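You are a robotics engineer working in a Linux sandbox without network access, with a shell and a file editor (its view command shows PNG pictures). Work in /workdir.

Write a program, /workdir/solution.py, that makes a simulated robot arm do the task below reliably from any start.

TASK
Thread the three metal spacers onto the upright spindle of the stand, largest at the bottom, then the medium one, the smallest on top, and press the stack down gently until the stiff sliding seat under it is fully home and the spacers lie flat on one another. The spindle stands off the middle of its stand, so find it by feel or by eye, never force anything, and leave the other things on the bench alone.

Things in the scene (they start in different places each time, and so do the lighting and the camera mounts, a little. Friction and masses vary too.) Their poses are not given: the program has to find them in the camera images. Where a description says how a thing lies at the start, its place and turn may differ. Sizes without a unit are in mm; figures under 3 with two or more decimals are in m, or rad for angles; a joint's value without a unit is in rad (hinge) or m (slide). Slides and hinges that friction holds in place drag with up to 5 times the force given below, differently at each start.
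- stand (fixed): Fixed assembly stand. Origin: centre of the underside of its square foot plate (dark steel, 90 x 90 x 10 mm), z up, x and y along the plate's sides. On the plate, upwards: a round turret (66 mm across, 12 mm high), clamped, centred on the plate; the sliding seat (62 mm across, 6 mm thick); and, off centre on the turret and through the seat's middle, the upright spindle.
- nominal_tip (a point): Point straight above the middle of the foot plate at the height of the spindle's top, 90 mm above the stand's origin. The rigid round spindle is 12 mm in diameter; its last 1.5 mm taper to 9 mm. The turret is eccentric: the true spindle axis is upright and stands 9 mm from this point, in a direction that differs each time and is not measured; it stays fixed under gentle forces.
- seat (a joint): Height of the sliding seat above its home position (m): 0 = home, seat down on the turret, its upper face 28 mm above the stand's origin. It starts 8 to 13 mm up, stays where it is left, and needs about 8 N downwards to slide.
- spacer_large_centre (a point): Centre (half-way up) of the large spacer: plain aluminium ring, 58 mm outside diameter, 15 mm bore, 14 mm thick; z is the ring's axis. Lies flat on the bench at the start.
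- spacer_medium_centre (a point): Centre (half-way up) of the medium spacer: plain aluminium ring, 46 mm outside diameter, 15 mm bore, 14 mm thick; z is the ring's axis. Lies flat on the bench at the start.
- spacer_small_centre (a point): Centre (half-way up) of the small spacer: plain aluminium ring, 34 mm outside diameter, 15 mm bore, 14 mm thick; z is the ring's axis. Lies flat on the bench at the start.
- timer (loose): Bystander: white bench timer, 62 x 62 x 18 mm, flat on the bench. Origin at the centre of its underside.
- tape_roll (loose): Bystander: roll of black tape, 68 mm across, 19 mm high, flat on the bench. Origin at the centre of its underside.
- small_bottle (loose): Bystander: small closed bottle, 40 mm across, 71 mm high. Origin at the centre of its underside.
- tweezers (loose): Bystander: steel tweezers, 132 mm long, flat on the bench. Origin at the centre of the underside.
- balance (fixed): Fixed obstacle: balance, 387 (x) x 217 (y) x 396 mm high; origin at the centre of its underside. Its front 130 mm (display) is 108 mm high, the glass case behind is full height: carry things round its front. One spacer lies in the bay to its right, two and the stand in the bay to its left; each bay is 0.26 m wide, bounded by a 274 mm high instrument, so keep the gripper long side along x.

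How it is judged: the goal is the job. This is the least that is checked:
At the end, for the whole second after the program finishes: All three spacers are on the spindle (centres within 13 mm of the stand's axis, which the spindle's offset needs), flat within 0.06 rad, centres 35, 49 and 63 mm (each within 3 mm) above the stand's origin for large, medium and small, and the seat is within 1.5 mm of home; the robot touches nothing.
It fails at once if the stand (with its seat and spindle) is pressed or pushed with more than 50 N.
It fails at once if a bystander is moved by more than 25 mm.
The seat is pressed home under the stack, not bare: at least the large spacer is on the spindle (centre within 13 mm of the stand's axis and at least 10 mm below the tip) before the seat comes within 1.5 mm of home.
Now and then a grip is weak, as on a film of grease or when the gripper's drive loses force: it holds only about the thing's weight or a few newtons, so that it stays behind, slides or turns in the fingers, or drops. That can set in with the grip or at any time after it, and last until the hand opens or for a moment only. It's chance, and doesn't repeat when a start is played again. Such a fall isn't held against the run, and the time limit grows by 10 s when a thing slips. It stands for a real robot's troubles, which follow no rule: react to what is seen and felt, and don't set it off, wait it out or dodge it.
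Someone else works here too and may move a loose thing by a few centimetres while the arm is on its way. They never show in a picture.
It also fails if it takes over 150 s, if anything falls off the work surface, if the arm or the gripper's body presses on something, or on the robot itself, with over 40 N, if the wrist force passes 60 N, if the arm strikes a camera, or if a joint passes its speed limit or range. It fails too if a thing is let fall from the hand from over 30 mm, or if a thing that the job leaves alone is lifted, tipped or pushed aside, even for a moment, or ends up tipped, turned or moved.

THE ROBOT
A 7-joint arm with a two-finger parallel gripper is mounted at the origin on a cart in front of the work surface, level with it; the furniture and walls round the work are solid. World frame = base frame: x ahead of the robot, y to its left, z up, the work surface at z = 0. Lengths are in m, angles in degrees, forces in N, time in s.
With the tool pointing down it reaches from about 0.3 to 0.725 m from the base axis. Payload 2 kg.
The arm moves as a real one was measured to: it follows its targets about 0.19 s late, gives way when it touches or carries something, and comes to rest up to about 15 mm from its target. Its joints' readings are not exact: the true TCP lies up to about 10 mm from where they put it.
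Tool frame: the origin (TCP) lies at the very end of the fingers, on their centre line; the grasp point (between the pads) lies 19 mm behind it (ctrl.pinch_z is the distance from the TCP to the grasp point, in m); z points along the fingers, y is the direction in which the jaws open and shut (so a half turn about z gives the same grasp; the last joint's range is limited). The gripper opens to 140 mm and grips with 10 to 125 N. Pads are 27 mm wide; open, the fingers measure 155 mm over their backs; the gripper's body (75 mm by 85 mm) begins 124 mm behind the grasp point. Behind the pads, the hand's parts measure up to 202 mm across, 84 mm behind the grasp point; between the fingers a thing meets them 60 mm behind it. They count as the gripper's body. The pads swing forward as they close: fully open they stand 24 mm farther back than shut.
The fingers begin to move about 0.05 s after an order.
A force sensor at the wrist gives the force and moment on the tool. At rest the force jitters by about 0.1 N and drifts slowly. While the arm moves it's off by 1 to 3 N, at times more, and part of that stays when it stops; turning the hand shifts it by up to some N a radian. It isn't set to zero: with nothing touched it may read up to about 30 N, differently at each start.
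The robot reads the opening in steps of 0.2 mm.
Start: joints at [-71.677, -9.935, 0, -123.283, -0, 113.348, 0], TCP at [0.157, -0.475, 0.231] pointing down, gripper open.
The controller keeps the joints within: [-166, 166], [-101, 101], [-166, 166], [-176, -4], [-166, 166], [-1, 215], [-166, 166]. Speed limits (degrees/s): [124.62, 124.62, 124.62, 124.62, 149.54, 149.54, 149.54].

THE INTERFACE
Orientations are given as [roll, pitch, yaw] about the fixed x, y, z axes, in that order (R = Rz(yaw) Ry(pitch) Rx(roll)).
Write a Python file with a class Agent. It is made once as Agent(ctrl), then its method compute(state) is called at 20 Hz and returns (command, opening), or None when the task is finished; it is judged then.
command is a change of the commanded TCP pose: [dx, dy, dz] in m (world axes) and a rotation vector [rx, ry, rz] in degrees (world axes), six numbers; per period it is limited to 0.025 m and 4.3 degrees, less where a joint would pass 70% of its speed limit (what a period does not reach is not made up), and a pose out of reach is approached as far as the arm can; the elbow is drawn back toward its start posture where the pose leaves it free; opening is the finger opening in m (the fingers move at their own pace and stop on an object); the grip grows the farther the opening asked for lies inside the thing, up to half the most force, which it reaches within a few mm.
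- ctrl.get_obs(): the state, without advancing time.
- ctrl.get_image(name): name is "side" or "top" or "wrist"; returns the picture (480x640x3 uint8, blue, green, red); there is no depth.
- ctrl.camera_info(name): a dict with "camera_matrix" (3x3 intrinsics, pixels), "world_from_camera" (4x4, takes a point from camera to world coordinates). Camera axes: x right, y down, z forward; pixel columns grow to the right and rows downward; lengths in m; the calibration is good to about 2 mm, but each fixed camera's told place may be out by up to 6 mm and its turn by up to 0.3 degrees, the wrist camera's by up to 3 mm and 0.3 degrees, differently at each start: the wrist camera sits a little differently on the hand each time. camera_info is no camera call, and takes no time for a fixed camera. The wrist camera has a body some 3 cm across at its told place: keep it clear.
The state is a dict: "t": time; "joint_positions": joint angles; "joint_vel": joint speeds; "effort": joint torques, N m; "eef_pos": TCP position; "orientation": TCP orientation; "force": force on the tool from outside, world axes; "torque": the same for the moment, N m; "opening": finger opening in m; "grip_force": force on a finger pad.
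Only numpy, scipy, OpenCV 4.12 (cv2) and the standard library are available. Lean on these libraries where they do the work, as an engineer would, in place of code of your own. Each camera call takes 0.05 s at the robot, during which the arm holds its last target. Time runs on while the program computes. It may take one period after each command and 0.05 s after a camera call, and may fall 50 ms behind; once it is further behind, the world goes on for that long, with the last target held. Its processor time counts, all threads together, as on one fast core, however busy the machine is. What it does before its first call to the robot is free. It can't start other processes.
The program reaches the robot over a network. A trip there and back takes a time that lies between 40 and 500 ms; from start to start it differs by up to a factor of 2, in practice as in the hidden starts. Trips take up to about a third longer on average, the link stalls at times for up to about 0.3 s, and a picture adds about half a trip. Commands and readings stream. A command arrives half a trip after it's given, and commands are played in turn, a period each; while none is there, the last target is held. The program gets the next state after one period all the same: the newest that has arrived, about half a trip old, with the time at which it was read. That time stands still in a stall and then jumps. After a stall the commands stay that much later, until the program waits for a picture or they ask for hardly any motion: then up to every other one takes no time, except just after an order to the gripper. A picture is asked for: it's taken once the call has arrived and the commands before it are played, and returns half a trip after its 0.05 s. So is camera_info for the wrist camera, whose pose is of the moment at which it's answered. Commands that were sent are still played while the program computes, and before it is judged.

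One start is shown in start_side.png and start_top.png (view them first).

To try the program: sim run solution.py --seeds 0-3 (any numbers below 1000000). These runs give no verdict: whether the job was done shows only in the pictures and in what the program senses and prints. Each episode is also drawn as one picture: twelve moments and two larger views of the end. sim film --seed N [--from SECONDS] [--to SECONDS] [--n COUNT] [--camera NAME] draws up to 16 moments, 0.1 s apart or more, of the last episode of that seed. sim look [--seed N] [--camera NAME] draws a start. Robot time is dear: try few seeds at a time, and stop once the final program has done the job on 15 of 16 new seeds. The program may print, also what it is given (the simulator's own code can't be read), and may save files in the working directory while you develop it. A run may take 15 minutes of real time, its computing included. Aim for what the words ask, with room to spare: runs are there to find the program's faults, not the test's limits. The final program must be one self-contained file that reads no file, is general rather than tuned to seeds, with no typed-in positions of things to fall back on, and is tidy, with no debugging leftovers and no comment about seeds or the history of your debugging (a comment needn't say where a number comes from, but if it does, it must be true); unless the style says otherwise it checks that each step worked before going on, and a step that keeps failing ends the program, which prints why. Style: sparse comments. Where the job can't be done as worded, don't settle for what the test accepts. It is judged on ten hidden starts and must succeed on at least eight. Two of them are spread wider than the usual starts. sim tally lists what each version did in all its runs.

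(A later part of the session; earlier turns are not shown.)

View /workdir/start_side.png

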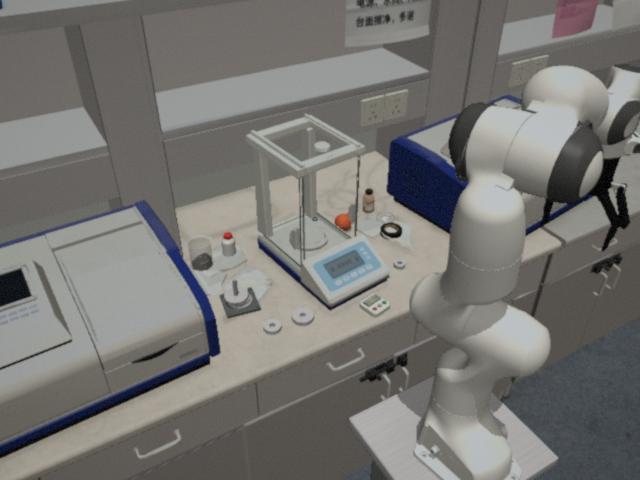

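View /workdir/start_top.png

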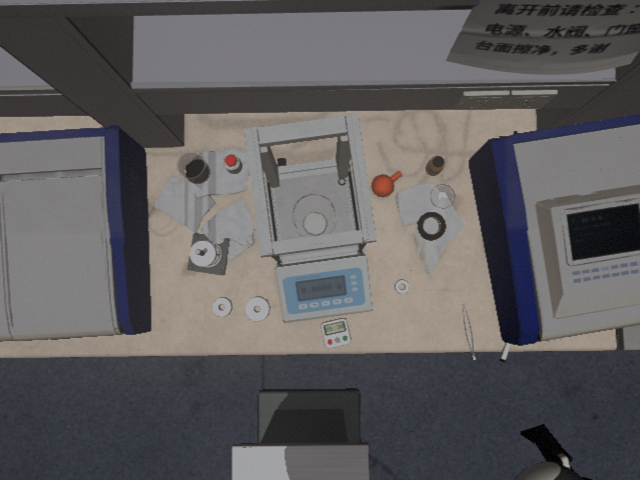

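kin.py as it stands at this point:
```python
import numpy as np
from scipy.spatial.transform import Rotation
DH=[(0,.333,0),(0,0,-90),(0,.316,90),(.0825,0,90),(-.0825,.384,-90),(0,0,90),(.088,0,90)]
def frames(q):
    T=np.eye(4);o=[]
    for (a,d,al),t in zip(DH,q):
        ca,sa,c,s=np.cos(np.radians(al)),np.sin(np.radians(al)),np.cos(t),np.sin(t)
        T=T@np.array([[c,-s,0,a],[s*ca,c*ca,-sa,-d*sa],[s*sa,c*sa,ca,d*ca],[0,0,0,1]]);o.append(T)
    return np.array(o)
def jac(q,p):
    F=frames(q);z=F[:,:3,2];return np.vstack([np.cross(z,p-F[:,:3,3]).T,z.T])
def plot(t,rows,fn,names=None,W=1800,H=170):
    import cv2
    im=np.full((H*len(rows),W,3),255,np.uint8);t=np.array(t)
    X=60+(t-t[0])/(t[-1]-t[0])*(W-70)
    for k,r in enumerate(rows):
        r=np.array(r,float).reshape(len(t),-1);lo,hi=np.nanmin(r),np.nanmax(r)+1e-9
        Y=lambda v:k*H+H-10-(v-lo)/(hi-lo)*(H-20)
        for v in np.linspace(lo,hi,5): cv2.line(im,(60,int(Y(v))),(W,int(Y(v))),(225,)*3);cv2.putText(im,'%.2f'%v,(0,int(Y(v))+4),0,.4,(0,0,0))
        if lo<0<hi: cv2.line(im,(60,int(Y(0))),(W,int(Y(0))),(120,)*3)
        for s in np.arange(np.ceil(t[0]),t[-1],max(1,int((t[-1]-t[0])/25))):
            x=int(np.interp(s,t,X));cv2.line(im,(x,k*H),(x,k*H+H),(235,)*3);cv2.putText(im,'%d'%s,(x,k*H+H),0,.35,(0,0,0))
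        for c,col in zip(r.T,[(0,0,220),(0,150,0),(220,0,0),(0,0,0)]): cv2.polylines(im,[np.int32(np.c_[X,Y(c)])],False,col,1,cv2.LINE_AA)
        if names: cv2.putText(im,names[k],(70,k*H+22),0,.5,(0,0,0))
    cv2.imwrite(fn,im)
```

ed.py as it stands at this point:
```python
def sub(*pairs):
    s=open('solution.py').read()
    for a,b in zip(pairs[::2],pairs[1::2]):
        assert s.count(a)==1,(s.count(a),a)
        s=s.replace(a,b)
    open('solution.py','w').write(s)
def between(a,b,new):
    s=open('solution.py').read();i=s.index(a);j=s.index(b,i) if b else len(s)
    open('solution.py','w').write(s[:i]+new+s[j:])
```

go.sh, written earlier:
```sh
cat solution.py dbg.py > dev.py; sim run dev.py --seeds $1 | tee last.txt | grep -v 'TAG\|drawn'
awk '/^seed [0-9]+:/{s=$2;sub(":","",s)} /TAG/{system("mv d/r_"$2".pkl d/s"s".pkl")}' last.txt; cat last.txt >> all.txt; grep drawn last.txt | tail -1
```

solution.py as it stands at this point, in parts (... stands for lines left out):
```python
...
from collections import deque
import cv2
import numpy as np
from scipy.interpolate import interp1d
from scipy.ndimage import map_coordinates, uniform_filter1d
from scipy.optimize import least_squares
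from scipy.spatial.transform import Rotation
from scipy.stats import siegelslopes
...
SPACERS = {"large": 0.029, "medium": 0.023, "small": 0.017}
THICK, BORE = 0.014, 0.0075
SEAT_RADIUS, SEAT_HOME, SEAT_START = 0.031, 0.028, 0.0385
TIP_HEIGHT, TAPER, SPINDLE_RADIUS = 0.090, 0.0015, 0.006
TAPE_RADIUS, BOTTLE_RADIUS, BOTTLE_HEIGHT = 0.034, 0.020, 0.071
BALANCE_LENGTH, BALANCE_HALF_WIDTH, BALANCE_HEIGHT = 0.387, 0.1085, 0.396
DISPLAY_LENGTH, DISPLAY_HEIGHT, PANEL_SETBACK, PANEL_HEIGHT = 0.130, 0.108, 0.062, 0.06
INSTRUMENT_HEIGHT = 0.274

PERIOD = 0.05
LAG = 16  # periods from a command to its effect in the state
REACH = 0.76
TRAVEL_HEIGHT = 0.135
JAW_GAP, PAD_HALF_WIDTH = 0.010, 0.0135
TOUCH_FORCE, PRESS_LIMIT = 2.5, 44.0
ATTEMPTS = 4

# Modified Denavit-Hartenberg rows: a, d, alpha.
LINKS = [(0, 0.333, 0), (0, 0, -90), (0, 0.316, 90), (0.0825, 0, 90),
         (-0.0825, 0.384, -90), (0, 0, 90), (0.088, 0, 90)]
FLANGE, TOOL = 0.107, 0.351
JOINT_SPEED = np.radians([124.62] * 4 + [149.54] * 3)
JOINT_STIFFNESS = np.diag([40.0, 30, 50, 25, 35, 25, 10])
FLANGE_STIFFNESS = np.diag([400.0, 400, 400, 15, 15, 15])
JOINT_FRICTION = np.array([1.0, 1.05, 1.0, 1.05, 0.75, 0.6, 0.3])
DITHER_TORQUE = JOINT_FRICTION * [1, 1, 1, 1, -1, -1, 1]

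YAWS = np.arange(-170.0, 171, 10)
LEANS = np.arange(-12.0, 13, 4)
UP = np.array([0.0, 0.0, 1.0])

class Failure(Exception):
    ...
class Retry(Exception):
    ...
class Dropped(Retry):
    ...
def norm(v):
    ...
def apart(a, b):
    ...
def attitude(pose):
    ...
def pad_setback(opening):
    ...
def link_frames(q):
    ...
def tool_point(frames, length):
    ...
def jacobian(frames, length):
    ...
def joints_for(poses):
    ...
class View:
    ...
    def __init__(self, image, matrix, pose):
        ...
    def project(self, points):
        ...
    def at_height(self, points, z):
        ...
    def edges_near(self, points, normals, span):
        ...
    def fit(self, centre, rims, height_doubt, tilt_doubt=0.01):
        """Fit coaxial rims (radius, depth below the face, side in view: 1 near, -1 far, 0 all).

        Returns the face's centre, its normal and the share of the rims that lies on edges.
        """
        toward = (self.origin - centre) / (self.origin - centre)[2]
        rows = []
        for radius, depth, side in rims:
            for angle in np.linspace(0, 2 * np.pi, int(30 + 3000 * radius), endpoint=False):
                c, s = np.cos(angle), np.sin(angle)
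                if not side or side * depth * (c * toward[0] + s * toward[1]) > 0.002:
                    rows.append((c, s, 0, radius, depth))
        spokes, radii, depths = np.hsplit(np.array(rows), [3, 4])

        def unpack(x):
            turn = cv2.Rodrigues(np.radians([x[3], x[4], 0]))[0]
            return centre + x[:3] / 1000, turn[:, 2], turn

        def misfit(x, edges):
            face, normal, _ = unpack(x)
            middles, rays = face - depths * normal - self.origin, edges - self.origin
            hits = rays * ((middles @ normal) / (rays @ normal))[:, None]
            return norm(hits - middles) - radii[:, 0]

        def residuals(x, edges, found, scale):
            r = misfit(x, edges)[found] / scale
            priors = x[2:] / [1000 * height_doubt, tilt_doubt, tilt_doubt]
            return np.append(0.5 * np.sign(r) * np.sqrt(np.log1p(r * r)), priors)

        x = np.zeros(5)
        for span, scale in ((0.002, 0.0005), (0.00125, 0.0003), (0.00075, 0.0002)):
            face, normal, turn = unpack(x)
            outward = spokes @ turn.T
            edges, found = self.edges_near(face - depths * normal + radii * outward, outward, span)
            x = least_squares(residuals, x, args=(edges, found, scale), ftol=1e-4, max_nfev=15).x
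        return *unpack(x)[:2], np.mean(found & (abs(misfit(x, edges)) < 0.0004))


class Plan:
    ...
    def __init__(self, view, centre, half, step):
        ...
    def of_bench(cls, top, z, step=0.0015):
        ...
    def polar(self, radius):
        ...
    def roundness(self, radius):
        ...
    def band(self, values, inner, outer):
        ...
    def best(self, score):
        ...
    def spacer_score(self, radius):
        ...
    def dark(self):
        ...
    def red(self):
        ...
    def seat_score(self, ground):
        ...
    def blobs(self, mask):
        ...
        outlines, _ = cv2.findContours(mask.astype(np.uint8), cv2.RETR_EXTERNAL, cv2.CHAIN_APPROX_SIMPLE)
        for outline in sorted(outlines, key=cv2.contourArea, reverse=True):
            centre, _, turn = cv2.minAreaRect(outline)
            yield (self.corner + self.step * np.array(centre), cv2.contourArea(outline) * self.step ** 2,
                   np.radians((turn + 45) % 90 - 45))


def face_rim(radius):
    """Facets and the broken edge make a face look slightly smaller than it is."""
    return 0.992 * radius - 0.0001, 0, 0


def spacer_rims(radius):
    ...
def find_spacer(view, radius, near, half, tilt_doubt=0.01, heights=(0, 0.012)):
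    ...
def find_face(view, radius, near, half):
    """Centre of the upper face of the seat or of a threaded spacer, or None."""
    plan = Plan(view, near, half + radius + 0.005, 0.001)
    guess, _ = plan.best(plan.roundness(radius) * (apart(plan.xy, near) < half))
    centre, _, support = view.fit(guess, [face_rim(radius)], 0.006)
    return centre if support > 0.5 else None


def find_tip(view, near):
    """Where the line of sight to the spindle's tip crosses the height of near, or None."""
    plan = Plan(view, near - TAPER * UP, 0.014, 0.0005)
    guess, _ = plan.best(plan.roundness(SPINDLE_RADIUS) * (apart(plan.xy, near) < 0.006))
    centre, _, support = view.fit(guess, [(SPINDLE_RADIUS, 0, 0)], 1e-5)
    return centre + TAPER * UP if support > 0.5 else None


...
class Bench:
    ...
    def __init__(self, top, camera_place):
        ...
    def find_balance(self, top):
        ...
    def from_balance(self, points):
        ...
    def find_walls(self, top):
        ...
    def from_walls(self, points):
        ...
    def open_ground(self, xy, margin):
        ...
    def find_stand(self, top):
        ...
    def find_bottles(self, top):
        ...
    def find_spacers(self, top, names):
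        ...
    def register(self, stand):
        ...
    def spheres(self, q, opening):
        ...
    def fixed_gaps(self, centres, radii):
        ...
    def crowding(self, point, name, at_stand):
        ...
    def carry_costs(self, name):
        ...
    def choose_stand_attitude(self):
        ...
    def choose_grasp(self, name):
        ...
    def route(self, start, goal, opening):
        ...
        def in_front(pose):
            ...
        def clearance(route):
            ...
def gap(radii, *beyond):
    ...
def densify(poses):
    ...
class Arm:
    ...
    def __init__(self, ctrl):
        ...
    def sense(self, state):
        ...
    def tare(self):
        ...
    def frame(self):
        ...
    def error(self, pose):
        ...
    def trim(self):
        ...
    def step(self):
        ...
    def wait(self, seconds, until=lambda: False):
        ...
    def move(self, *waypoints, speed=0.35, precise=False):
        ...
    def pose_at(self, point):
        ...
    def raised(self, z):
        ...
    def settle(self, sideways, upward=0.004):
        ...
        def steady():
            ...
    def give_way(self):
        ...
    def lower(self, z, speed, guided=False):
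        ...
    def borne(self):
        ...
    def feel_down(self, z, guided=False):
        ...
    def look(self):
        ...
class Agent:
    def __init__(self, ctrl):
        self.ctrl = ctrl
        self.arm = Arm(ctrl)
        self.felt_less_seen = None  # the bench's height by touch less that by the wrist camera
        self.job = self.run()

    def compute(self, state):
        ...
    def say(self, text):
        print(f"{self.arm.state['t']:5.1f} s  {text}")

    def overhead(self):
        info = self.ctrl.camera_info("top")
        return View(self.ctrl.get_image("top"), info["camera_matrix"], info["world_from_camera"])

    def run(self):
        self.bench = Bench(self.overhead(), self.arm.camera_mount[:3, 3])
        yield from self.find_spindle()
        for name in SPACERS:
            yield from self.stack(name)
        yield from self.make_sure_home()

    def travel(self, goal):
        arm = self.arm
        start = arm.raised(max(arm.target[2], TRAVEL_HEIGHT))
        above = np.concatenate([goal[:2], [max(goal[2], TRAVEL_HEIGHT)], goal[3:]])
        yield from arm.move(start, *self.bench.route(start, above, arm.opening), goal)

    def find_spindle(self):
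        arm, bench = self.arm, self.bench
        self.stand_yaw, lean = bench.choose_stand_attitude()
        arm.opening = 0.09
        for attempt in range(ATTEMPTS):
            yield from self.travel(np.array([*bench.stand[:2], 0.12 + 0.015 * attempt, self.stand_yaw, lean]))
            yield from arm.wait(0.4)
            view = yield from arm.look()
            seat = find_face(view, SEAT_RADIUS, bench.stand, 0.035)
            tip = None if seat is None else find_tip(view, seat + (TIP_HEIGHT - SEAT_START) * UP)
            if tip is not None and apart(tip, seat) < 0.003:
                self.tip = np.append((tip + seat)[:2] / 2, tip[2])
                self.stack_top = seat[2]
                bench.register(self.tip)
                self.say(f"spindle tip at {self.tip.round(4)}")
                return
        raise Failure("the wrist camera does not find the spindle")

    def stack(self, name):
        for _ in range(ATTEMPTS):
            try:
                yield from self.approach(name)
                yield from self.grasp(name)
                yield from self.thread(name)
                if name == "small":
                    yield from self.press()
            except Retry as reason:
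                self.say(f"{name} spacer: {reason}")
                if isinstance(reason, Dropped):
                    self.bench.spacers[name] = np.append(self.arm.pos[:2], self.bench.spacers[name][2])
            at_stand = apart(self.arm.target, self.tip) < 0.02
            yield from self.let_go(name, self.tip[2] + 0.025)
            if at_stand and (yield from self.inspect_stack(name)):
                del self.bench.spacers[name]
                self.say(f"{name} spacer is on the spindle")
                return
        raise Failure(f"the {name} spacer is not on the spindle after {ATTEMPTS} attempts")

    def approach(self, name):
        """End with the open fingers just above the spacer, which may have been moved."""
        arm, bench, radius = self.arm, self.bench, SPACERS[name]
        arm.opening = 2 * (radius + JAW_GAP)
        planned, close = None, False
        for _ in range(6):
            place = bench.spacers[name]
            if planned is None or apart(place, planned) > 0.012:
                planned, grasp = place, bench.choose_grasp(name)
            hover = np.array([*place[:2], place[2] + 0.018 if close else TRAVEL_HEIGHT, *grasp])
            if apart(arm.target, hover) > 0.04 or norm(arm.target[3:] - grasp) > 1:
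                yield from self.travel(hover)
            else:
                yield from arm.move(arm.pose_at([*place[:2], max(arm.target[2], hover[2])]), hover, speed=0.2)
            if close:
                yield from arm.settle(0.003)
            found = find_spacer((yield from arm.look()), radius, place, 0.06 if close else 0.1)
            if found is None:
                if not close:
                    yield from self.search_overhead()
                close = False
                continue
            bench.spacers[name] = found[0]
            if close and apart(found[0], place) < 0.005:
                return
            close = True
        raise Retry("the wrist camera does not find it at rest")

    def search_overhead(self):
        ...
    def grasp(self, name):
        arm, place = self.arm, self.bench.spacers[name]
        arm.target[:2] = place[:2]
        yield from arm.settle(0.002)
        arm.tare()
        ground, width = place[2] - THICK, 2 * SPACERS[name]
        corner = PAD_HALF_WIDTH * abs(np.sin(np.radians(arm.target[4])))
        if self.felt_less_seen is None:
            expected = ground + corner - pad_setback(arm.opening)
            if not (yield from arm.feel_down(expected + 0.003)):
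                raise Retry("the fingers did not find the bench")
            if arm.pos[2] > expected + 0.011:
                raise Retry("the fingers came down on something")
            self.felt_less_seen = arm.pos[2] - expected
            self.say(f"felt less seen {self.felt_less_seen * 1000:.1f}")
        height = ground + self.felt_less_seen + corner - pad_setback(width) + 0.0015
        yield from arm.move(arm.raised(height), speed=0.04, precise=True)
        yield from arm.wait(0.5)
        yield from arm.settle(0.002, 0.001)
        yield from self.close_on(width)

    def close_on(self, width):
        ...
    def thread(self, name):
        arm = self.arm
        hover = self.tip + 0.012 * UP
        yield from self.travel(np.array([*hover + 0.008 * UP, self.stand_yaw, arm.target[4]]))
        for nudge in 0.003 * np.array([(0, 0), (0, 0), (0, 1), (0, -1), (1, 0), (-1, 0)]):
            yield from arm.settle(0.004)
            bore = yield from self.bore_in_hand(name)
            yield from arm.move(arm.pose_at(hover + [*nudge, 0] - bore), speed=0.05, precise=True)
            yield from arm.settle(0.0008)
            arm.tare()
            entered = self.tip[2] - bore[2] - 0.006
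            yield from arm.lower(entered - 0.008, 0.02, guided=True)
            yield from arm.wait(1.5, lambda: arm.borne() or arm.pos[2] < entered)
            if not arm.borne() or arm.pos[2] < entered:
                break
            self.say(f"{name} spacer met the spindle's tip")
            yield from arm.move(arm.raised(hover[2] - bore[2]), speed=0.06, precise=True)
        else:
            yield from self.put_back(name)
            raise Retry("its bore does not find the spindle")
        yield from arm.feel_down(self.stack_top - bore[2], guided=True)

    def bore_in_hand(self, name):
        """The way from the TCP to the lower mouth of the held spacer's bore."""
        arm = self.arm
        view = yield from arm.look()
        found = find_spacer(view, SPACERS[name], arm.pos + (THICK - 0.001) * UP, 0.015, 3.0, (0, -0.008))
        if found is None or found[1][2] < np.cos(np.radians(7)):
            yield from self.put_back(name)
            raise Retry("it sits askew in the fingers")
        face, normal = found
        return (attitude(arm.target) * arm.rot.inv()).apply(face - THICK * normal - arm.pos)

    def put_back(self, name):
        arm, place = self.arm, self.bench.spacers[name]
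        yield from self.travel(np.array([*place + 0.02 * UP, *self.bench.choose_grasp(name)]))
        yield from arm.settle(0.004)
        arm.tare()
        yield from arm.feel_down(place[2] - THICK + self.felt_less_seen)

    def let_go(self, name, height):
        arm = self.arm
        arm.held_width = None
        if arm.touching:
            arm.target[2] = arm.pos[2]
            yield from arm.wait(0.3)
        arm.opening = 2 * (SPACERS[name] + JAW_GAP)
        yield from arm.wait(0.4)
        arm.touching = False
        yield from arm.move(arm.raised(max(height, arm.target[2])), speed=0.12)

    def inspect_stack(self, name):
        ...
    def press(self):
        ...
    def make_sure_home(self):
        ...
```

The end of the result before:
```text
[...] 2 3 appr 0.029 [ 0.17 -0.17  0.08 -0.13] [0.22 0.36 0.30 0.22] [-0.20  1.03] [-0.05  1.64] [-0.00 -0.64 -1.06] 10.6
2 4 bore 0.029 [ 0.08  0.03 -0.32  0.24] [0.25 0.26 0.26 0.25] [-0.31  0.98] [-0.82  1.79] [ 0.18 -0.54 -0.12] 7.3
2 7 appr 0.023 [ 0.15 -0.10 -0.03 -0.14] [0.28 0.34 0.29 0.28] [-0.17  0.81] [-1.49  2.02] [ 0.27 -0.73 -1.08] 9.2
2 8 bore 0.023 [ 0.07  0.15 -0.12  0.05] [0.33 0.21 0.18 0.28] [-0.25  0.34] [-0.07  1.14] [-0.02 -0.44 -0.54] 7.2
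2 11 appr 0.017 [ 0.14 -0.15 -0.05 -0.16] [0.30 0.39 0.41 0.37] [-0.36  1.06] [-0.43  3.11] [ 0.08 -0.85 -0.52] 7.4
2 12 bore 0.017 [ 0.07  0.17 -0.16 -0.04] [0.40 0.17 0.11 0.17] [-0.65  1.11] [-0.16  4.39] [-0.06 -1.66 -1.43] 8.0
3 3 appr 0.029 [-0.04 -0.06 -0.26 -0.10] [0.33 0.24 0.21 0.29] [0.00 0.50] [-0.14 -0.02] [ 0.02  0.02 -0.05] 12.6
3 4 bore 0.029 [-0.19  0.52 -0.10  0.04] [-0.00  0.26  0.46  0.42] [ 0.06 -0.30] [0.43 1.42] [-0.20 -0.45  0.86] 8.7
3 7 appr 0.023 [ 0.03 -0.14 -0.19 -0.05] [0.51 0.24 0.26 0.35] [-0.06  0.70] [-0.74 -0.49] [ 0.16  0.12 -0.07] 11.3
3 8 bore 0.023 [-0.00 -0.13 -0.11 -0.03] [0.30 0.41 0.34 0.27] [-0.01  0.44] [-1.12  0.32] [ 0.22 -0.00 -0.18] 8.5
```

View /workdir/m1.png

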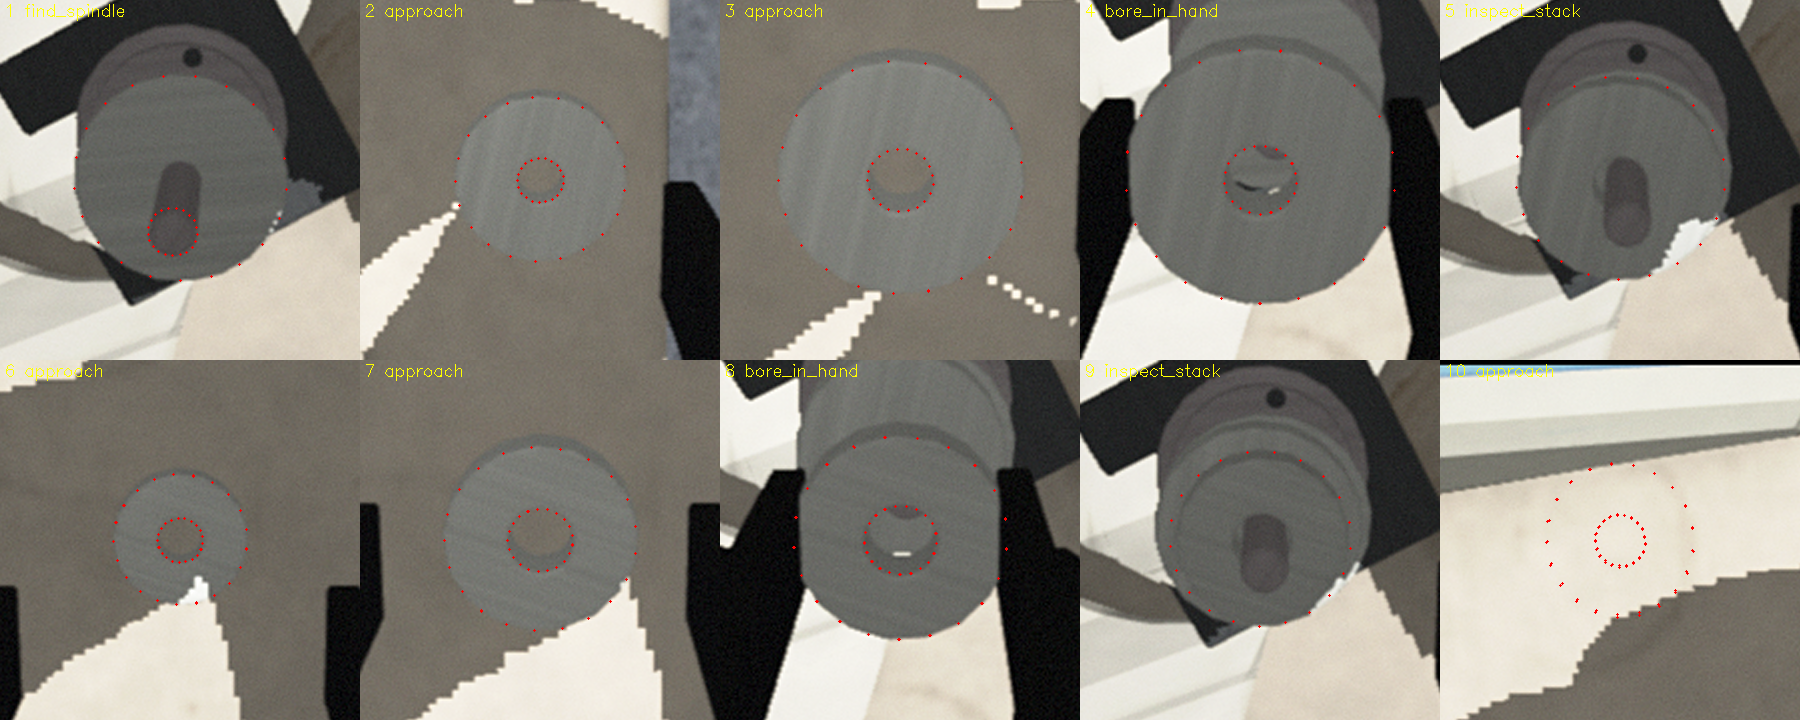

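```bash
cd /workdir; cat > t7.py <<'E'
import sys,pickle
from solution import *
from kin import plot
log=pickle.load(open('d/s%s.pkl'%sys.argv[1],'rb'))[0];D=int(sys.argv[4]);r=[]
for i,l in enumerate(log):
    s=l[0]
    if float(sys.argv[2])<=s['t']<=float(sys.argv[3]):
        T=log[i-D][1];J=jacobian(link_frames(np.radians(s['joint_positions'])),TOOL)
        e=np.r_[T[:3]-s['eef_pos'],(attitude(T)*Rotation.from_euler('xyz',s['orientation'],degrees=True).inv()).as_rotvec()]
        r.append(np.r_[s['t'],-e[:3]*1e3,np.degrees(np.linalg.pinv(J)@(e+log[i-D][2])),s['joint_positions'],s['eef_pos'][2]*1e3,l[3],l[2][:3]*1e3,np.degrees(l[2][3:])])
r=np.array(r);q=r[:,11:18]-r[0,11:18]
plot(r[:,0],[r[:,18],r[:,1:4],r[:,[5,7,9]],r[:,[4,6,8,10]],q[:,[1,3,5]],r[:,19:22],r[:,22:25],r[:,25:]],'m0.png',['z','err','e246','e1357','q246','F','trim','trimrot'],W=1400,H=150)
E
python3 t7.py 2 19.5 28 13
```

View /workdir/m0.png

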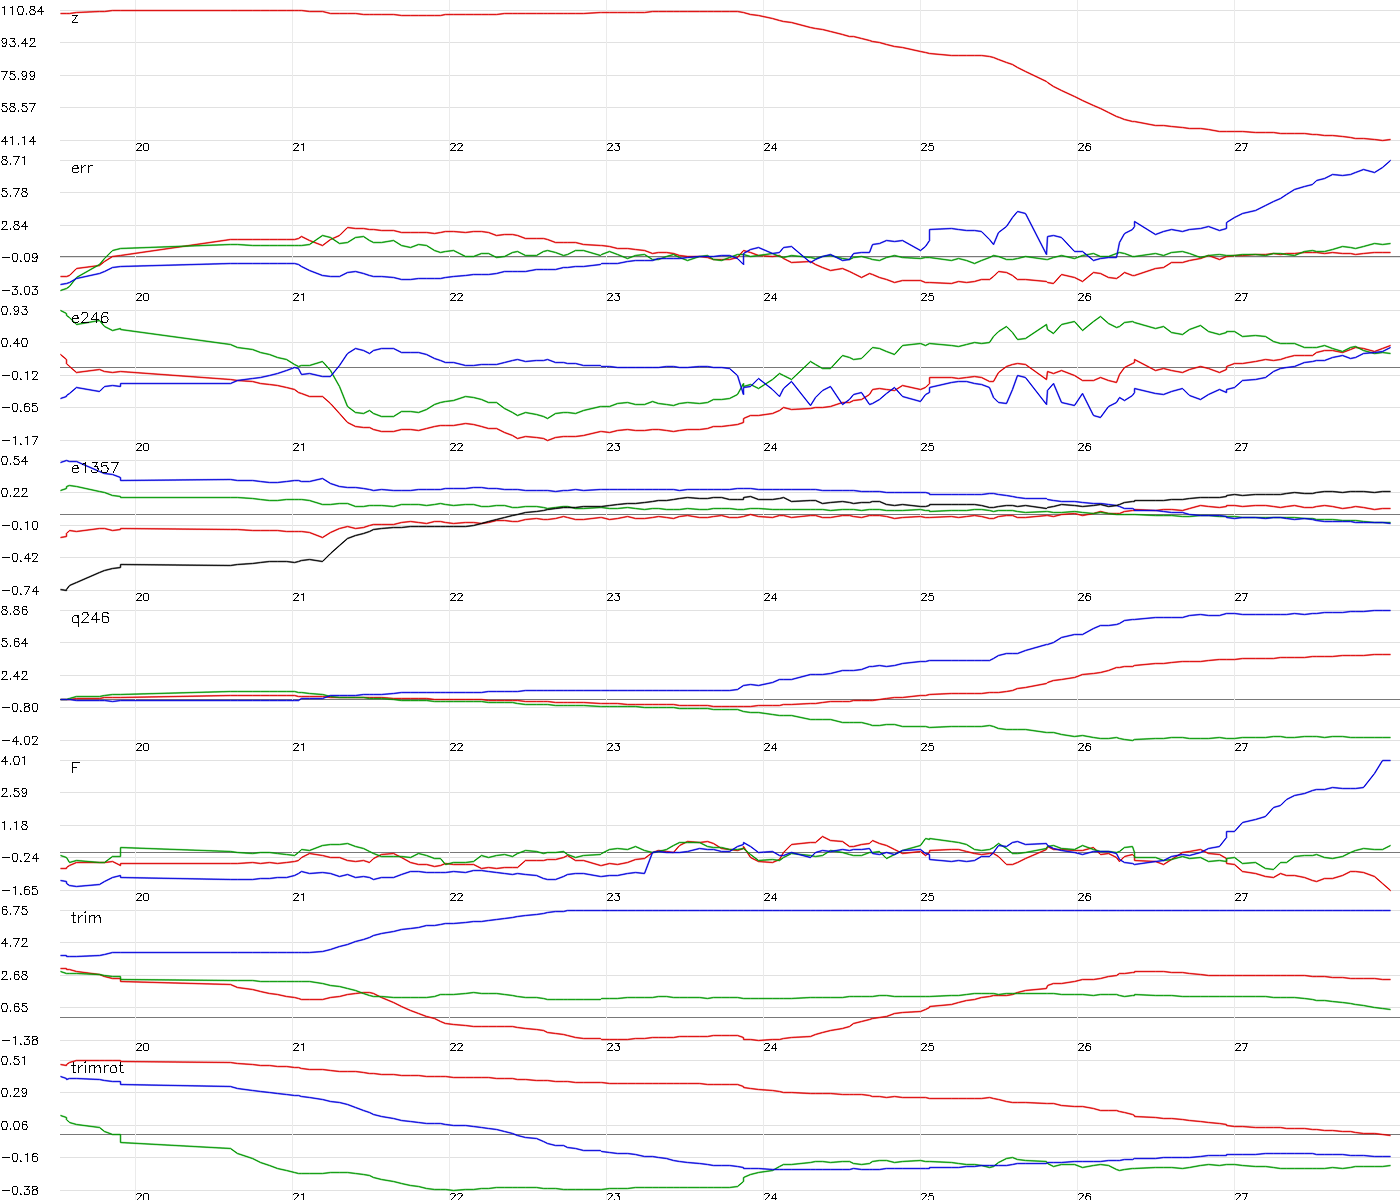

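```bash
cd /workdir; python3 - <<'E'
from solution import *
np.set_printoptions(precision=2,suppress=True,linewidth=200)
for p in([.69,.2,.1,-90,0],[.42,.2,.02,-90,0]):
  F=link_frames(joints_for(np.array([p]))[0]);J,Jf=jacobian(F,TOOL),jacobian(F,FLANGE)
  for t in([1,1.4,1,1.3,-.75,-.6,.3],[1,1.4,1,1.3,-.75,.6,.3],[1,1.4,1,-1.3,-.75,-.6,.3],[1,1.4,1,-1.3,.85,-.6,-.3],[1,1.4,1,-1.3,.85,-.6,.3]):
    d=J@np.linalg.solve(JOINT_STIFFNESS+Jf.T@FLANGE_STIFFNESS@Jf,t);print(t,d[:3]*1e3,np.degrees(d[3:]),np.degrees(np.linalg.pinv(J)@d))
from ed import *
between("JOINT_FRICTION = ","\nYAWS","""JOINT_FRICTION = np.array([0.9, 1.05, 0.9, 0.8, 0.65, 0.45, 0.3])
DITHER_TORQUE = np.array([1.1, 1.4, 1.1, -1.2, 0.85, -0.65, -0.4])
""")
between("def face_rim","def find_tip",'''def face_rim(radius, side=0):
    """Facets and the broken edge make a face look slightly smaller than it is."""
    return 0.992 * radius - 0.00015, 0, side


def foot_rim(radius):
    return 0.992 * radius, THICK - 0.0007, 1


def spacer_rims(radius):
    return [face_rim(radius), (BORE + 0.0005, 0, 0), foot_rim(radius), (BORE + 0.0005, THICK - 0.0007, -1)]


def find_spacer(view, radius, near, half, heights=(0, 0.012)):
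    """Centre and tilt (degrees) of a spacer's upper face in a wrist view, or None."""
    rims, fits = spacer_rims(radius), []
    for dz in heights:
        middle = view.at_height(near, near[2] + dz)
        plan = Plan(view, middle, half + radius, 0.001)
        guess, _ = plan.best(plan.spacer_score(radius) * (apart(plan.xy, middle) < half))
        fits.append(view.fit(guess, rims, 0.006, 3.0))
    centre, normal, support = max(fits, key=lambda fit: fit[2])
    tilt = np.degrees(np.arccos(normal[2]))
    level, _, level_support = view.fit(view.at_height(centre, near[2]), rims, 0.006)
    if level_support > support - 0.08:
        centre, tilt, support = level, 0, level_support
    return (centre, tilt) if support > 0.4 else None


def find_seat(view, near):
    """Centre of the bare seat's upper face, or None."""
    fits = []
    for dz in (-0.006, 0.006):
        plan = Plan(view, near + dz * UP, SEAT_RADIUS + 0.04, 0.001)
        guess, _ = plan.best(plan.roundness(SEAT_RADIUS) + 0.5 * plan.roundness(SPINDLE_RADIUS))
        fits.append(view.fit(view.at_height(guess, near[2]), [face_rim(SEAT_RADIUS)], 0.006))
    centre, _, support = max(fits, key=lambda fit: fit[2])
    return centre if support > 0.5 else None


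def threaded_support(view, radius, face):
    """How much shows of the near side of a spacer on the spindle; the rest blends with the one below."""
    starts = face + 0.0015 * np.array([(1, 1, 0), (1, -1, 0), (-1, 1, 0), (-1, -1, 0)])
    return max(view.fit(start, [face_rim(radius, 1), foot_rim(radius)], 0.001)[2] for start in starts)


''')
sub("side * depth * (c * toward[0] + s * toward[1]) > 0.002","side * (c * toward[0] + s * toward[1]) > 0.12",
"find_face(view, SEAT_RADIUS, bench.stand, 0.035)","find_seat(view, bench.stand)")
between("    def run(","    def travel(",'''    def run(self):
        self.bench = Bench(self.overhead(), self.arm.camera_mount[:3, 3])
        yield from self.find_spindle()
        for name in SPACERS:
            yield from self.stack(name)
        for _ in range(2):
            if not self.seat_home:
                yield from self.press_again()
        if not self.seat_home:
            raise Failure(f"the seat does not go home under {PRESS_LIMIT:.0f} N")
        self.say("done")

''')
between("    def stack(","    def approach(",'''    def stack(self, name):
        arm, bench = self.arm, self.bench
        for _ in range(ATTEMPTS):
            felt = False
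            try:
                yield from self.approach(name)
                yield from self.grasp(name)
                yield from self.thread(name)
                felt = True
                if name == "small":
                    yield from self.press()
            except Retry as reason:
                self.say(f"{name} spacer: {reason}")
                if isinstance(reason, Dropped):
                    bench.spacers[name] = np.append(arm.pos[:2], THICK)
            at_stand = apart(arm.target, self.tip) < 0.02
            yield from self.let_go(name)
            if at_stand:
                view = yield from arm.look()
                face = np.append(self.tip[:2], self.stack_top + THICK)
                if threaded_support(view, SPACERS[name], face) > (0.45 if felt else 0.65):
                    self.stack_top += THICK
                    del bench.spacers[name]
                    self.say(f"{name} spacer is on the spindle")
                    return
        raise Failure(f"the {name} spacer is not on the spindle after {ATTEMPTS} attempts")

''')
sub("""        yield from self.close_on(width)
""","""        yield from self.close_on(width)
        self.face_in_hand = (place[2] - arm.pos[2]) * UP
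""","expected + 0.003","expected + 0.005","expected + 0.011","expected + 0.013",
"bore = yield from self.bore_in_hand(name)","bore = yield from self.bore_in_hand(name)",
"""        yield from arm.feel_down(self.stack_top - bore[2], guided=True)
""","""        landed = yield from arm.feel_down(self.stack_top - bore[2], guided=True)
        self.say(f"landed {landed} {(arm.pos[2] + bore[2] - self.stack_top) * 1000:.1f}")
        if not landed or abs(arm.pos[2] + bore[2] - self.stack_top) > 0.007:
            raise Retry("it did not come to rest at the height of the stack")
""",
"""arm.pos + (THICK - 0.001) * UP, 0.015, 3.0, (0, -0.008))
        if found is None or found[1][2] < np.cos(np.radians(7)):""","""arm.pos + self.face_in_hand, 0.015, (0, -0.006))
        if found is None or found[1] > 7:""",
"""        face, normal = found
""","","face - THICK * normal - arm.pos","found[0] - THICK * UP - arm.pos")
between("    def let_go(",None,'''    def let_go(self, name):
        arm = self.arm
        arm.held_width = None
        if arm.touching:
            arm.target[2] = arm.pos[2]
            yield from arm.wait(0.3)
        arm.opening = 2 * (SPACERS[name] + JAW_GAP)
        yield from arm.wait(0.4)
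        arm.touching = False
        yield from arm.move(arm.raised(max(self.tip[2] + 0.025, arm.target[2])), speed=0.1, precise=True)

    def press(self):
        """Raise the force until the seat has slid and met its stop, or up to the limit."""
        arm = self.arm
        arm.held_width = None
        loads = deque([0.0], maxlen=LAG + 4)
        start = level = arm.pos[2] + YIELD * arm.force[2]
        sliding_force, still, at_limit = 0, 0, 0
        for _ in range(round(15 / PERIOD)):
            coming = norm(arm.force) + max(0, loads[-1] - loads[0])
            loads.append(loads[-1] + min(8 * PERIOD, 0.1 * (PRESS_LIMIT - coming)))
            arm.load = -loads[-1] * UP
            arm.give_way()
            yield from arm.step()
            still += 1
            at_limit += norm(arm.force) > PRESS_LIMIT - 1
            height = arm.pos[2] + YIELD * arm.force[2]
            if height < level - 0.0005:
                level, sliding_force, still, at_limit = height, max(sliding_force, arm.force[2]), 0, 0
            if at_limit > 20 or (start - level > 0.0065 and still > 10 and arm.force[2] > sliding_force + 7):
                break
        self.seat_travel += start - level
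        self.stack_top -= start - level
        self.seat_home = self.seat_travel > 0.006 and still > 10
        self.say(f"the seat slid {1000 * (start - level):.1f} mm at {sliding_force:.0f} N"
                 f" and stands under {arm.force[2]:.0f} N")
        for load, z in np.linspace([loads[-1], arm.target[2]], [0, level - 0.002], 20):
            arm.load, arm.target[2] = -load * UP, z
            yield from arm.step()

    def press_again(self):
        """Take hold of the top spacer where it lies on the stack, and press."""
        arm, width = self.arm, 2 * SPACERS["small"]
        arm.target[:2] = self.tip[:2]
        yield from arm.settle(0.002)
        arm.tare()
        height = self.stack_top - self.face_in_hand[2]
        yield from arm.move(arm.raised(height), speed=0.05, precise=True)
        yield from arm.wait(0.5)
        yield from arm.settle(0.0015, 0.0015)
        try:
            yield from self.close_on(width)
            yield from arm.feel_down(height, guided=True)
            yield from self.press()
        except Retry as reason:
            self.say(f"pressing: {reason}")
        yield from self.let_go("small")
        yield from arm.wait(0.5)
''')
sub("ATTEMPTS = 4","YIELD = 5e-5  # m/N that the fingers and the stack give under the press\nATTEMPTS = 4",
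"        self.job = self.run()","        self.seat_travel, self.seat_home = 0.0, False\n        self.job = self.run()")
E
cat > t8.py <<'E'
import pickle
from solution import *
for sd,tip,seat,L in((2,(.6404,.1485),.04,[(1,0),(5,1),(9,2)]),(3,(.6425,.1995),.043,[(1,0),(5,1),(9,2)])):
    views=pickle.load(open('d/s%s.pkl'%sd,'rb'))[1]
    for n,k in L: print(sd,k,[round(threaded_support(View(*views[n]),r,np.array([*tip,seat+.014*(i+1)])),2) for i,r in enumerate(SPACERS.values())])
E
python3 t8.py
```

```text
[1, 1.4, 1, 1.3, -0.75, -0.6, 0.3] [ 3.95  1.45 -1.27] [-0.91  0.33 -0.34] [ 0.6   1.64 -0.31  2.65 -0.68 -1.58  0.97]
[1, 1.4, 1, 1.3, -0.75, 0.6, 0.3] [11.02  3.49 -2.54] [-0.54 -0.98 -0.34] [ 0.6   1.61 -0.31  2.09 -0.68  0.3   0.97]
[1, 1.4, 1, -1.3, -0.75, -0.6, 0.3] [-5.21 -1.21 -4.11] [-0.97  0.54 -0.34] [ 0.6   0.04 -0.31 -0.37 -0.68 -0.38  0.97]
[1, 1.4, 1, -1.3, 0.85, -0.6, -0.3] [-7.06  5.17 -4.11] [0.71 1.03 0.57] [-0.26  0.04  0.52 -0.37  0.74 -0.38 -0.72]
[1, 1.4, 1, -1.3, 0.85, -0.6, 0.3] [-7.16  5.52 -4.11] [ 0.56  0.98 -0.73] [ 0.03  0.04  0.27 -0.37  0.73 -0.38  0.66]
[1, 1.4, 1, 1.3, -0.75, -0.6, 0.3] [ 2.29  3.25 -2.86] [-0.98  0.67 -0.12] [ 0.34  1.56  0.17  1.82 -1.08 -1.3   1.54]
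[1, 1.4, 1, 1.3, -0.75, 0.6, 0.3] [ 7.88  5.91 -4.31] [-0.39 -0.55 -0.12] [ 0.34  1.74  0.17  1.36 -1.08  0.72  1.54]
[1, 1.4, 1, -1.3, -0.75, -0.6, 0.3] [-5.9  -0.65 -4.83] [-0.9   0.51 -0.12] [ 0.34  0.43  0.17 -0.14 -1.08 -0.28  1.54]
[1, 1.4, 1, -1.3, 0.85, -0.6, -0.3] [-8.09  3.94 -4.83] [0.34 1.1  0.42] [ 0.16  0.43  0.33 -0.14  1.38 -0.28 -1.08]
[1, 1.4, 1, -1.3, 0.85, -0.6, 0.3] [-8.3   4.39 -4.83] [ 0.16  1.02 -0.77] [ 0.3   0.43  0.35 -0.14  1.02 -0.28  0.57]
2 0 [np.float64(0.4), np.float64(0.29), np.float64(0.25)]
2 1 [np.float64(0.89), np.float64(0.33), np.float64(0.27)]
2 2 [np.float64(0.88), np.float64(0.92), np.float64(0.34)]
3 0 [np.float64(0.39), np.float64(0.19), np.float64(0.19)]
3 1 [np.float64(0.84), np.float64(0.14), np.float64(0.27)]
3 2 [np.float64(0.83), np.float64(0.87), np.float64(0.23)]
```

```bash
cd /workdir; python3 - <<'E'
from ed import *
sub("[1.1, 1.4, 1.1, -1.2, 0.85, -0.65, -0.4]","[1.05, 1.4, 1.05, -1.2, -0.8, -0.6, 0.35]","0.45 if felt","0.5 if felt")
E
cat > t9.py <<'E'
import sys,pickle
from solution import *
np.set_printoptions(precision=1,suppress=True,linewidth=200,floatmode='fixed')
for sd in sys.argv[1:]:
    log,views,fits=pickle.load(open('d/s%s.pkl'%sd,'rb'));print(sd,end=': ')
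    f=[x[4] for x in fits if x[5]=='find_spindle'];print('seat',[round(float(x[2]),2) for x in f],(f[-1][0]-f[-2][0])[:2]*1e3,end=' ')
    for i in range(1,len(log)):
        if log[i][5].endswith('thread/lower') and log[i-1][5]!=log[i][5]:
            z=log[i][1][2];seg=[l for l in log[i:i+60] if z-.016<l[0]['eef_pos'][2]<z-.008]
            if seg: print('| e',np.mean([l[0]['eef_pos'][:2]-l[1][:2] for l in seg],0)*1e3,'F',np.abs([l[3] for l in log[i:i+42]]).max(0),end=' ')
    print()
E
time sh go.sh 3,118,121,124; python3 t9.py 2 3 118 121 124
```

```text
seed 3: ran (82.5 s, 1.0 s of it while the program computed)
  peaks (forces smoothed over 0.04 s; joint_speed as a share of its limit): {'wrist_N': 23.87, 'joint_speed': 0.49}; upsets: ['spacer_large was moved 25 mm at 2.2 s']
  printed:
      6.0 s  spindle tip at [0.64 0.2  0.09]
     17.8 s  felt less seen 4.7
     29.8 s  landed True -3.7
     32.3 s  large spacer is on the spindle
     48.9 s  landed True -4.7
     51.4 s  medium spacer is on the spindle
     74.5 s  landed True -6.0
     77.5 s  the seat slid 11.9 mm at 11 N and stands under 18 N
     81.0 s  small spacer is on the spindle
     81.0 s  done
seed 118: ran (105.68 s, 0.97 s of it while the program computed)
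  peaks (forces smoothed over 0.04 s; joint_speed as a share of its limit): {'wrist_N': 26.24, 'joint_speed': 0.54}; upsets: ['spacer_large was moved 15 mm at 4.3 s']
  printed:
      6.9 s  spindle tip at [0.66 0.14 0.09]
     17.1 s  felt less seen 7.3
     32.4 s  landed True -2.9
     35.3 s  large spacer is on the spindle
     63.1 s  landed True -4.2
     65.9 s  medium spacer is on the spindle
     97.4 s  landed True -5.9
    100.4 s  the seat slid 8.3 mm at 11 N and stands under 19 N
    104.0 s  small spacer is on the spindle
    104.0 s  done
seed 121: ran (109.63 s, 0.87 s of it while the program computed)
  peaks (forces smoothed over 0.04 s; joint_speed as a share of its limit): {'wrist_N': 24.53, 'joint_speed': 0.53}; upsets: ['spacer_large was moved 15 mm at 4.8 s']
  printed:
      7.0 s  spindle tip at [0.69 0.13 0.1 ]
     17.8 s  felt less seen 4.4
     35.0 s  landed True -3.9
     37.8 s  large spacer is on the spindle
     63.8 s  landed True -4.3
     66.5 s  medium spacer is on the spindle
     94.3 s  landed False -6.9
     94.3 s  small spacer: it did not come to rest at the height of the stack
     96.9 s  small spacer is on the spindle
    104.9 s  the seat slid 11.7 mm at 10 N and stands under 17 N
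    107.7 s  done
seed 124: stopped at 150.01 s: out of time (150.01 s, 3.22 s of it while the program computed)
  peaks (forces smoothed over 0.04 s; joint_speed as a share of its limit): {'wrist_N': 11.36, 'joint_speed': 0.54}
  printed:
      7.0 s  spindle tip at [0.7  0.17 0.09]
     18.9 s  felt less seen 7.2
     35.5 s  landed True -4.2
     38.3 s  large spacer is on the spindle
     61.6 s  landed True -5.4
     64.4 s  medium spacer is on the spindle
     97.1 s  small spacer: the fingers have no firm hold on it
    124.0 s  small spacer: the wrist camera does not find it at rest
4 run
seed 124 drawn, picture: /workdir/pics/film_22_124.png
2: seat [0.95, 0.65] [-1.2  0.6] | e [-1.4 -0.2] F [0.7 0.6 0.4] | e [-0.9 -0.3] F [0.8 0.4 0.3] | e [-1.1 -0.2] F [0.4 0.9 0.5] 
3: seat [0.91, 0.91, 0.71] [-1.5 -0.0] | e [0.7 0.3] F [0.6 0.7 0.9] | e [1.0 0.2] F [0.5 0.7 1.4] | e [-0.5 -0.6] F [0.8 0.8 0.9] 
118: seat [0.96, 0.96, 0.92] [-1.4 -0.3] | e [-3.6 -0.8] F [0.5 0.4 0.7] | e [-2.8 -0.7] F [0.6 1.0 1.3] | e [-0.1  0.1] F [1.5 0.8 2.3] 
121: seat [0.97, 0.98, 0.69] [-0.9  1.2] | e [-3.5 -0.5] F [1.2 1.3 1.6] | e [-2.8 -0.9] F [0.5 1.0 1.2] | e [-3.5 -0.8] F [0.6 0.4 1.0] 
124: seat [0.87, 0.87, 0.65] [-0.8  1.5] | e [-3.4 -0.6] F [1.0 0.5 0.7] | e [-3.6 -1.0] F [0.5 0.7 0.6] 

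real	2m42.078s
user	0m0.039s
sys	0m0.017s
```

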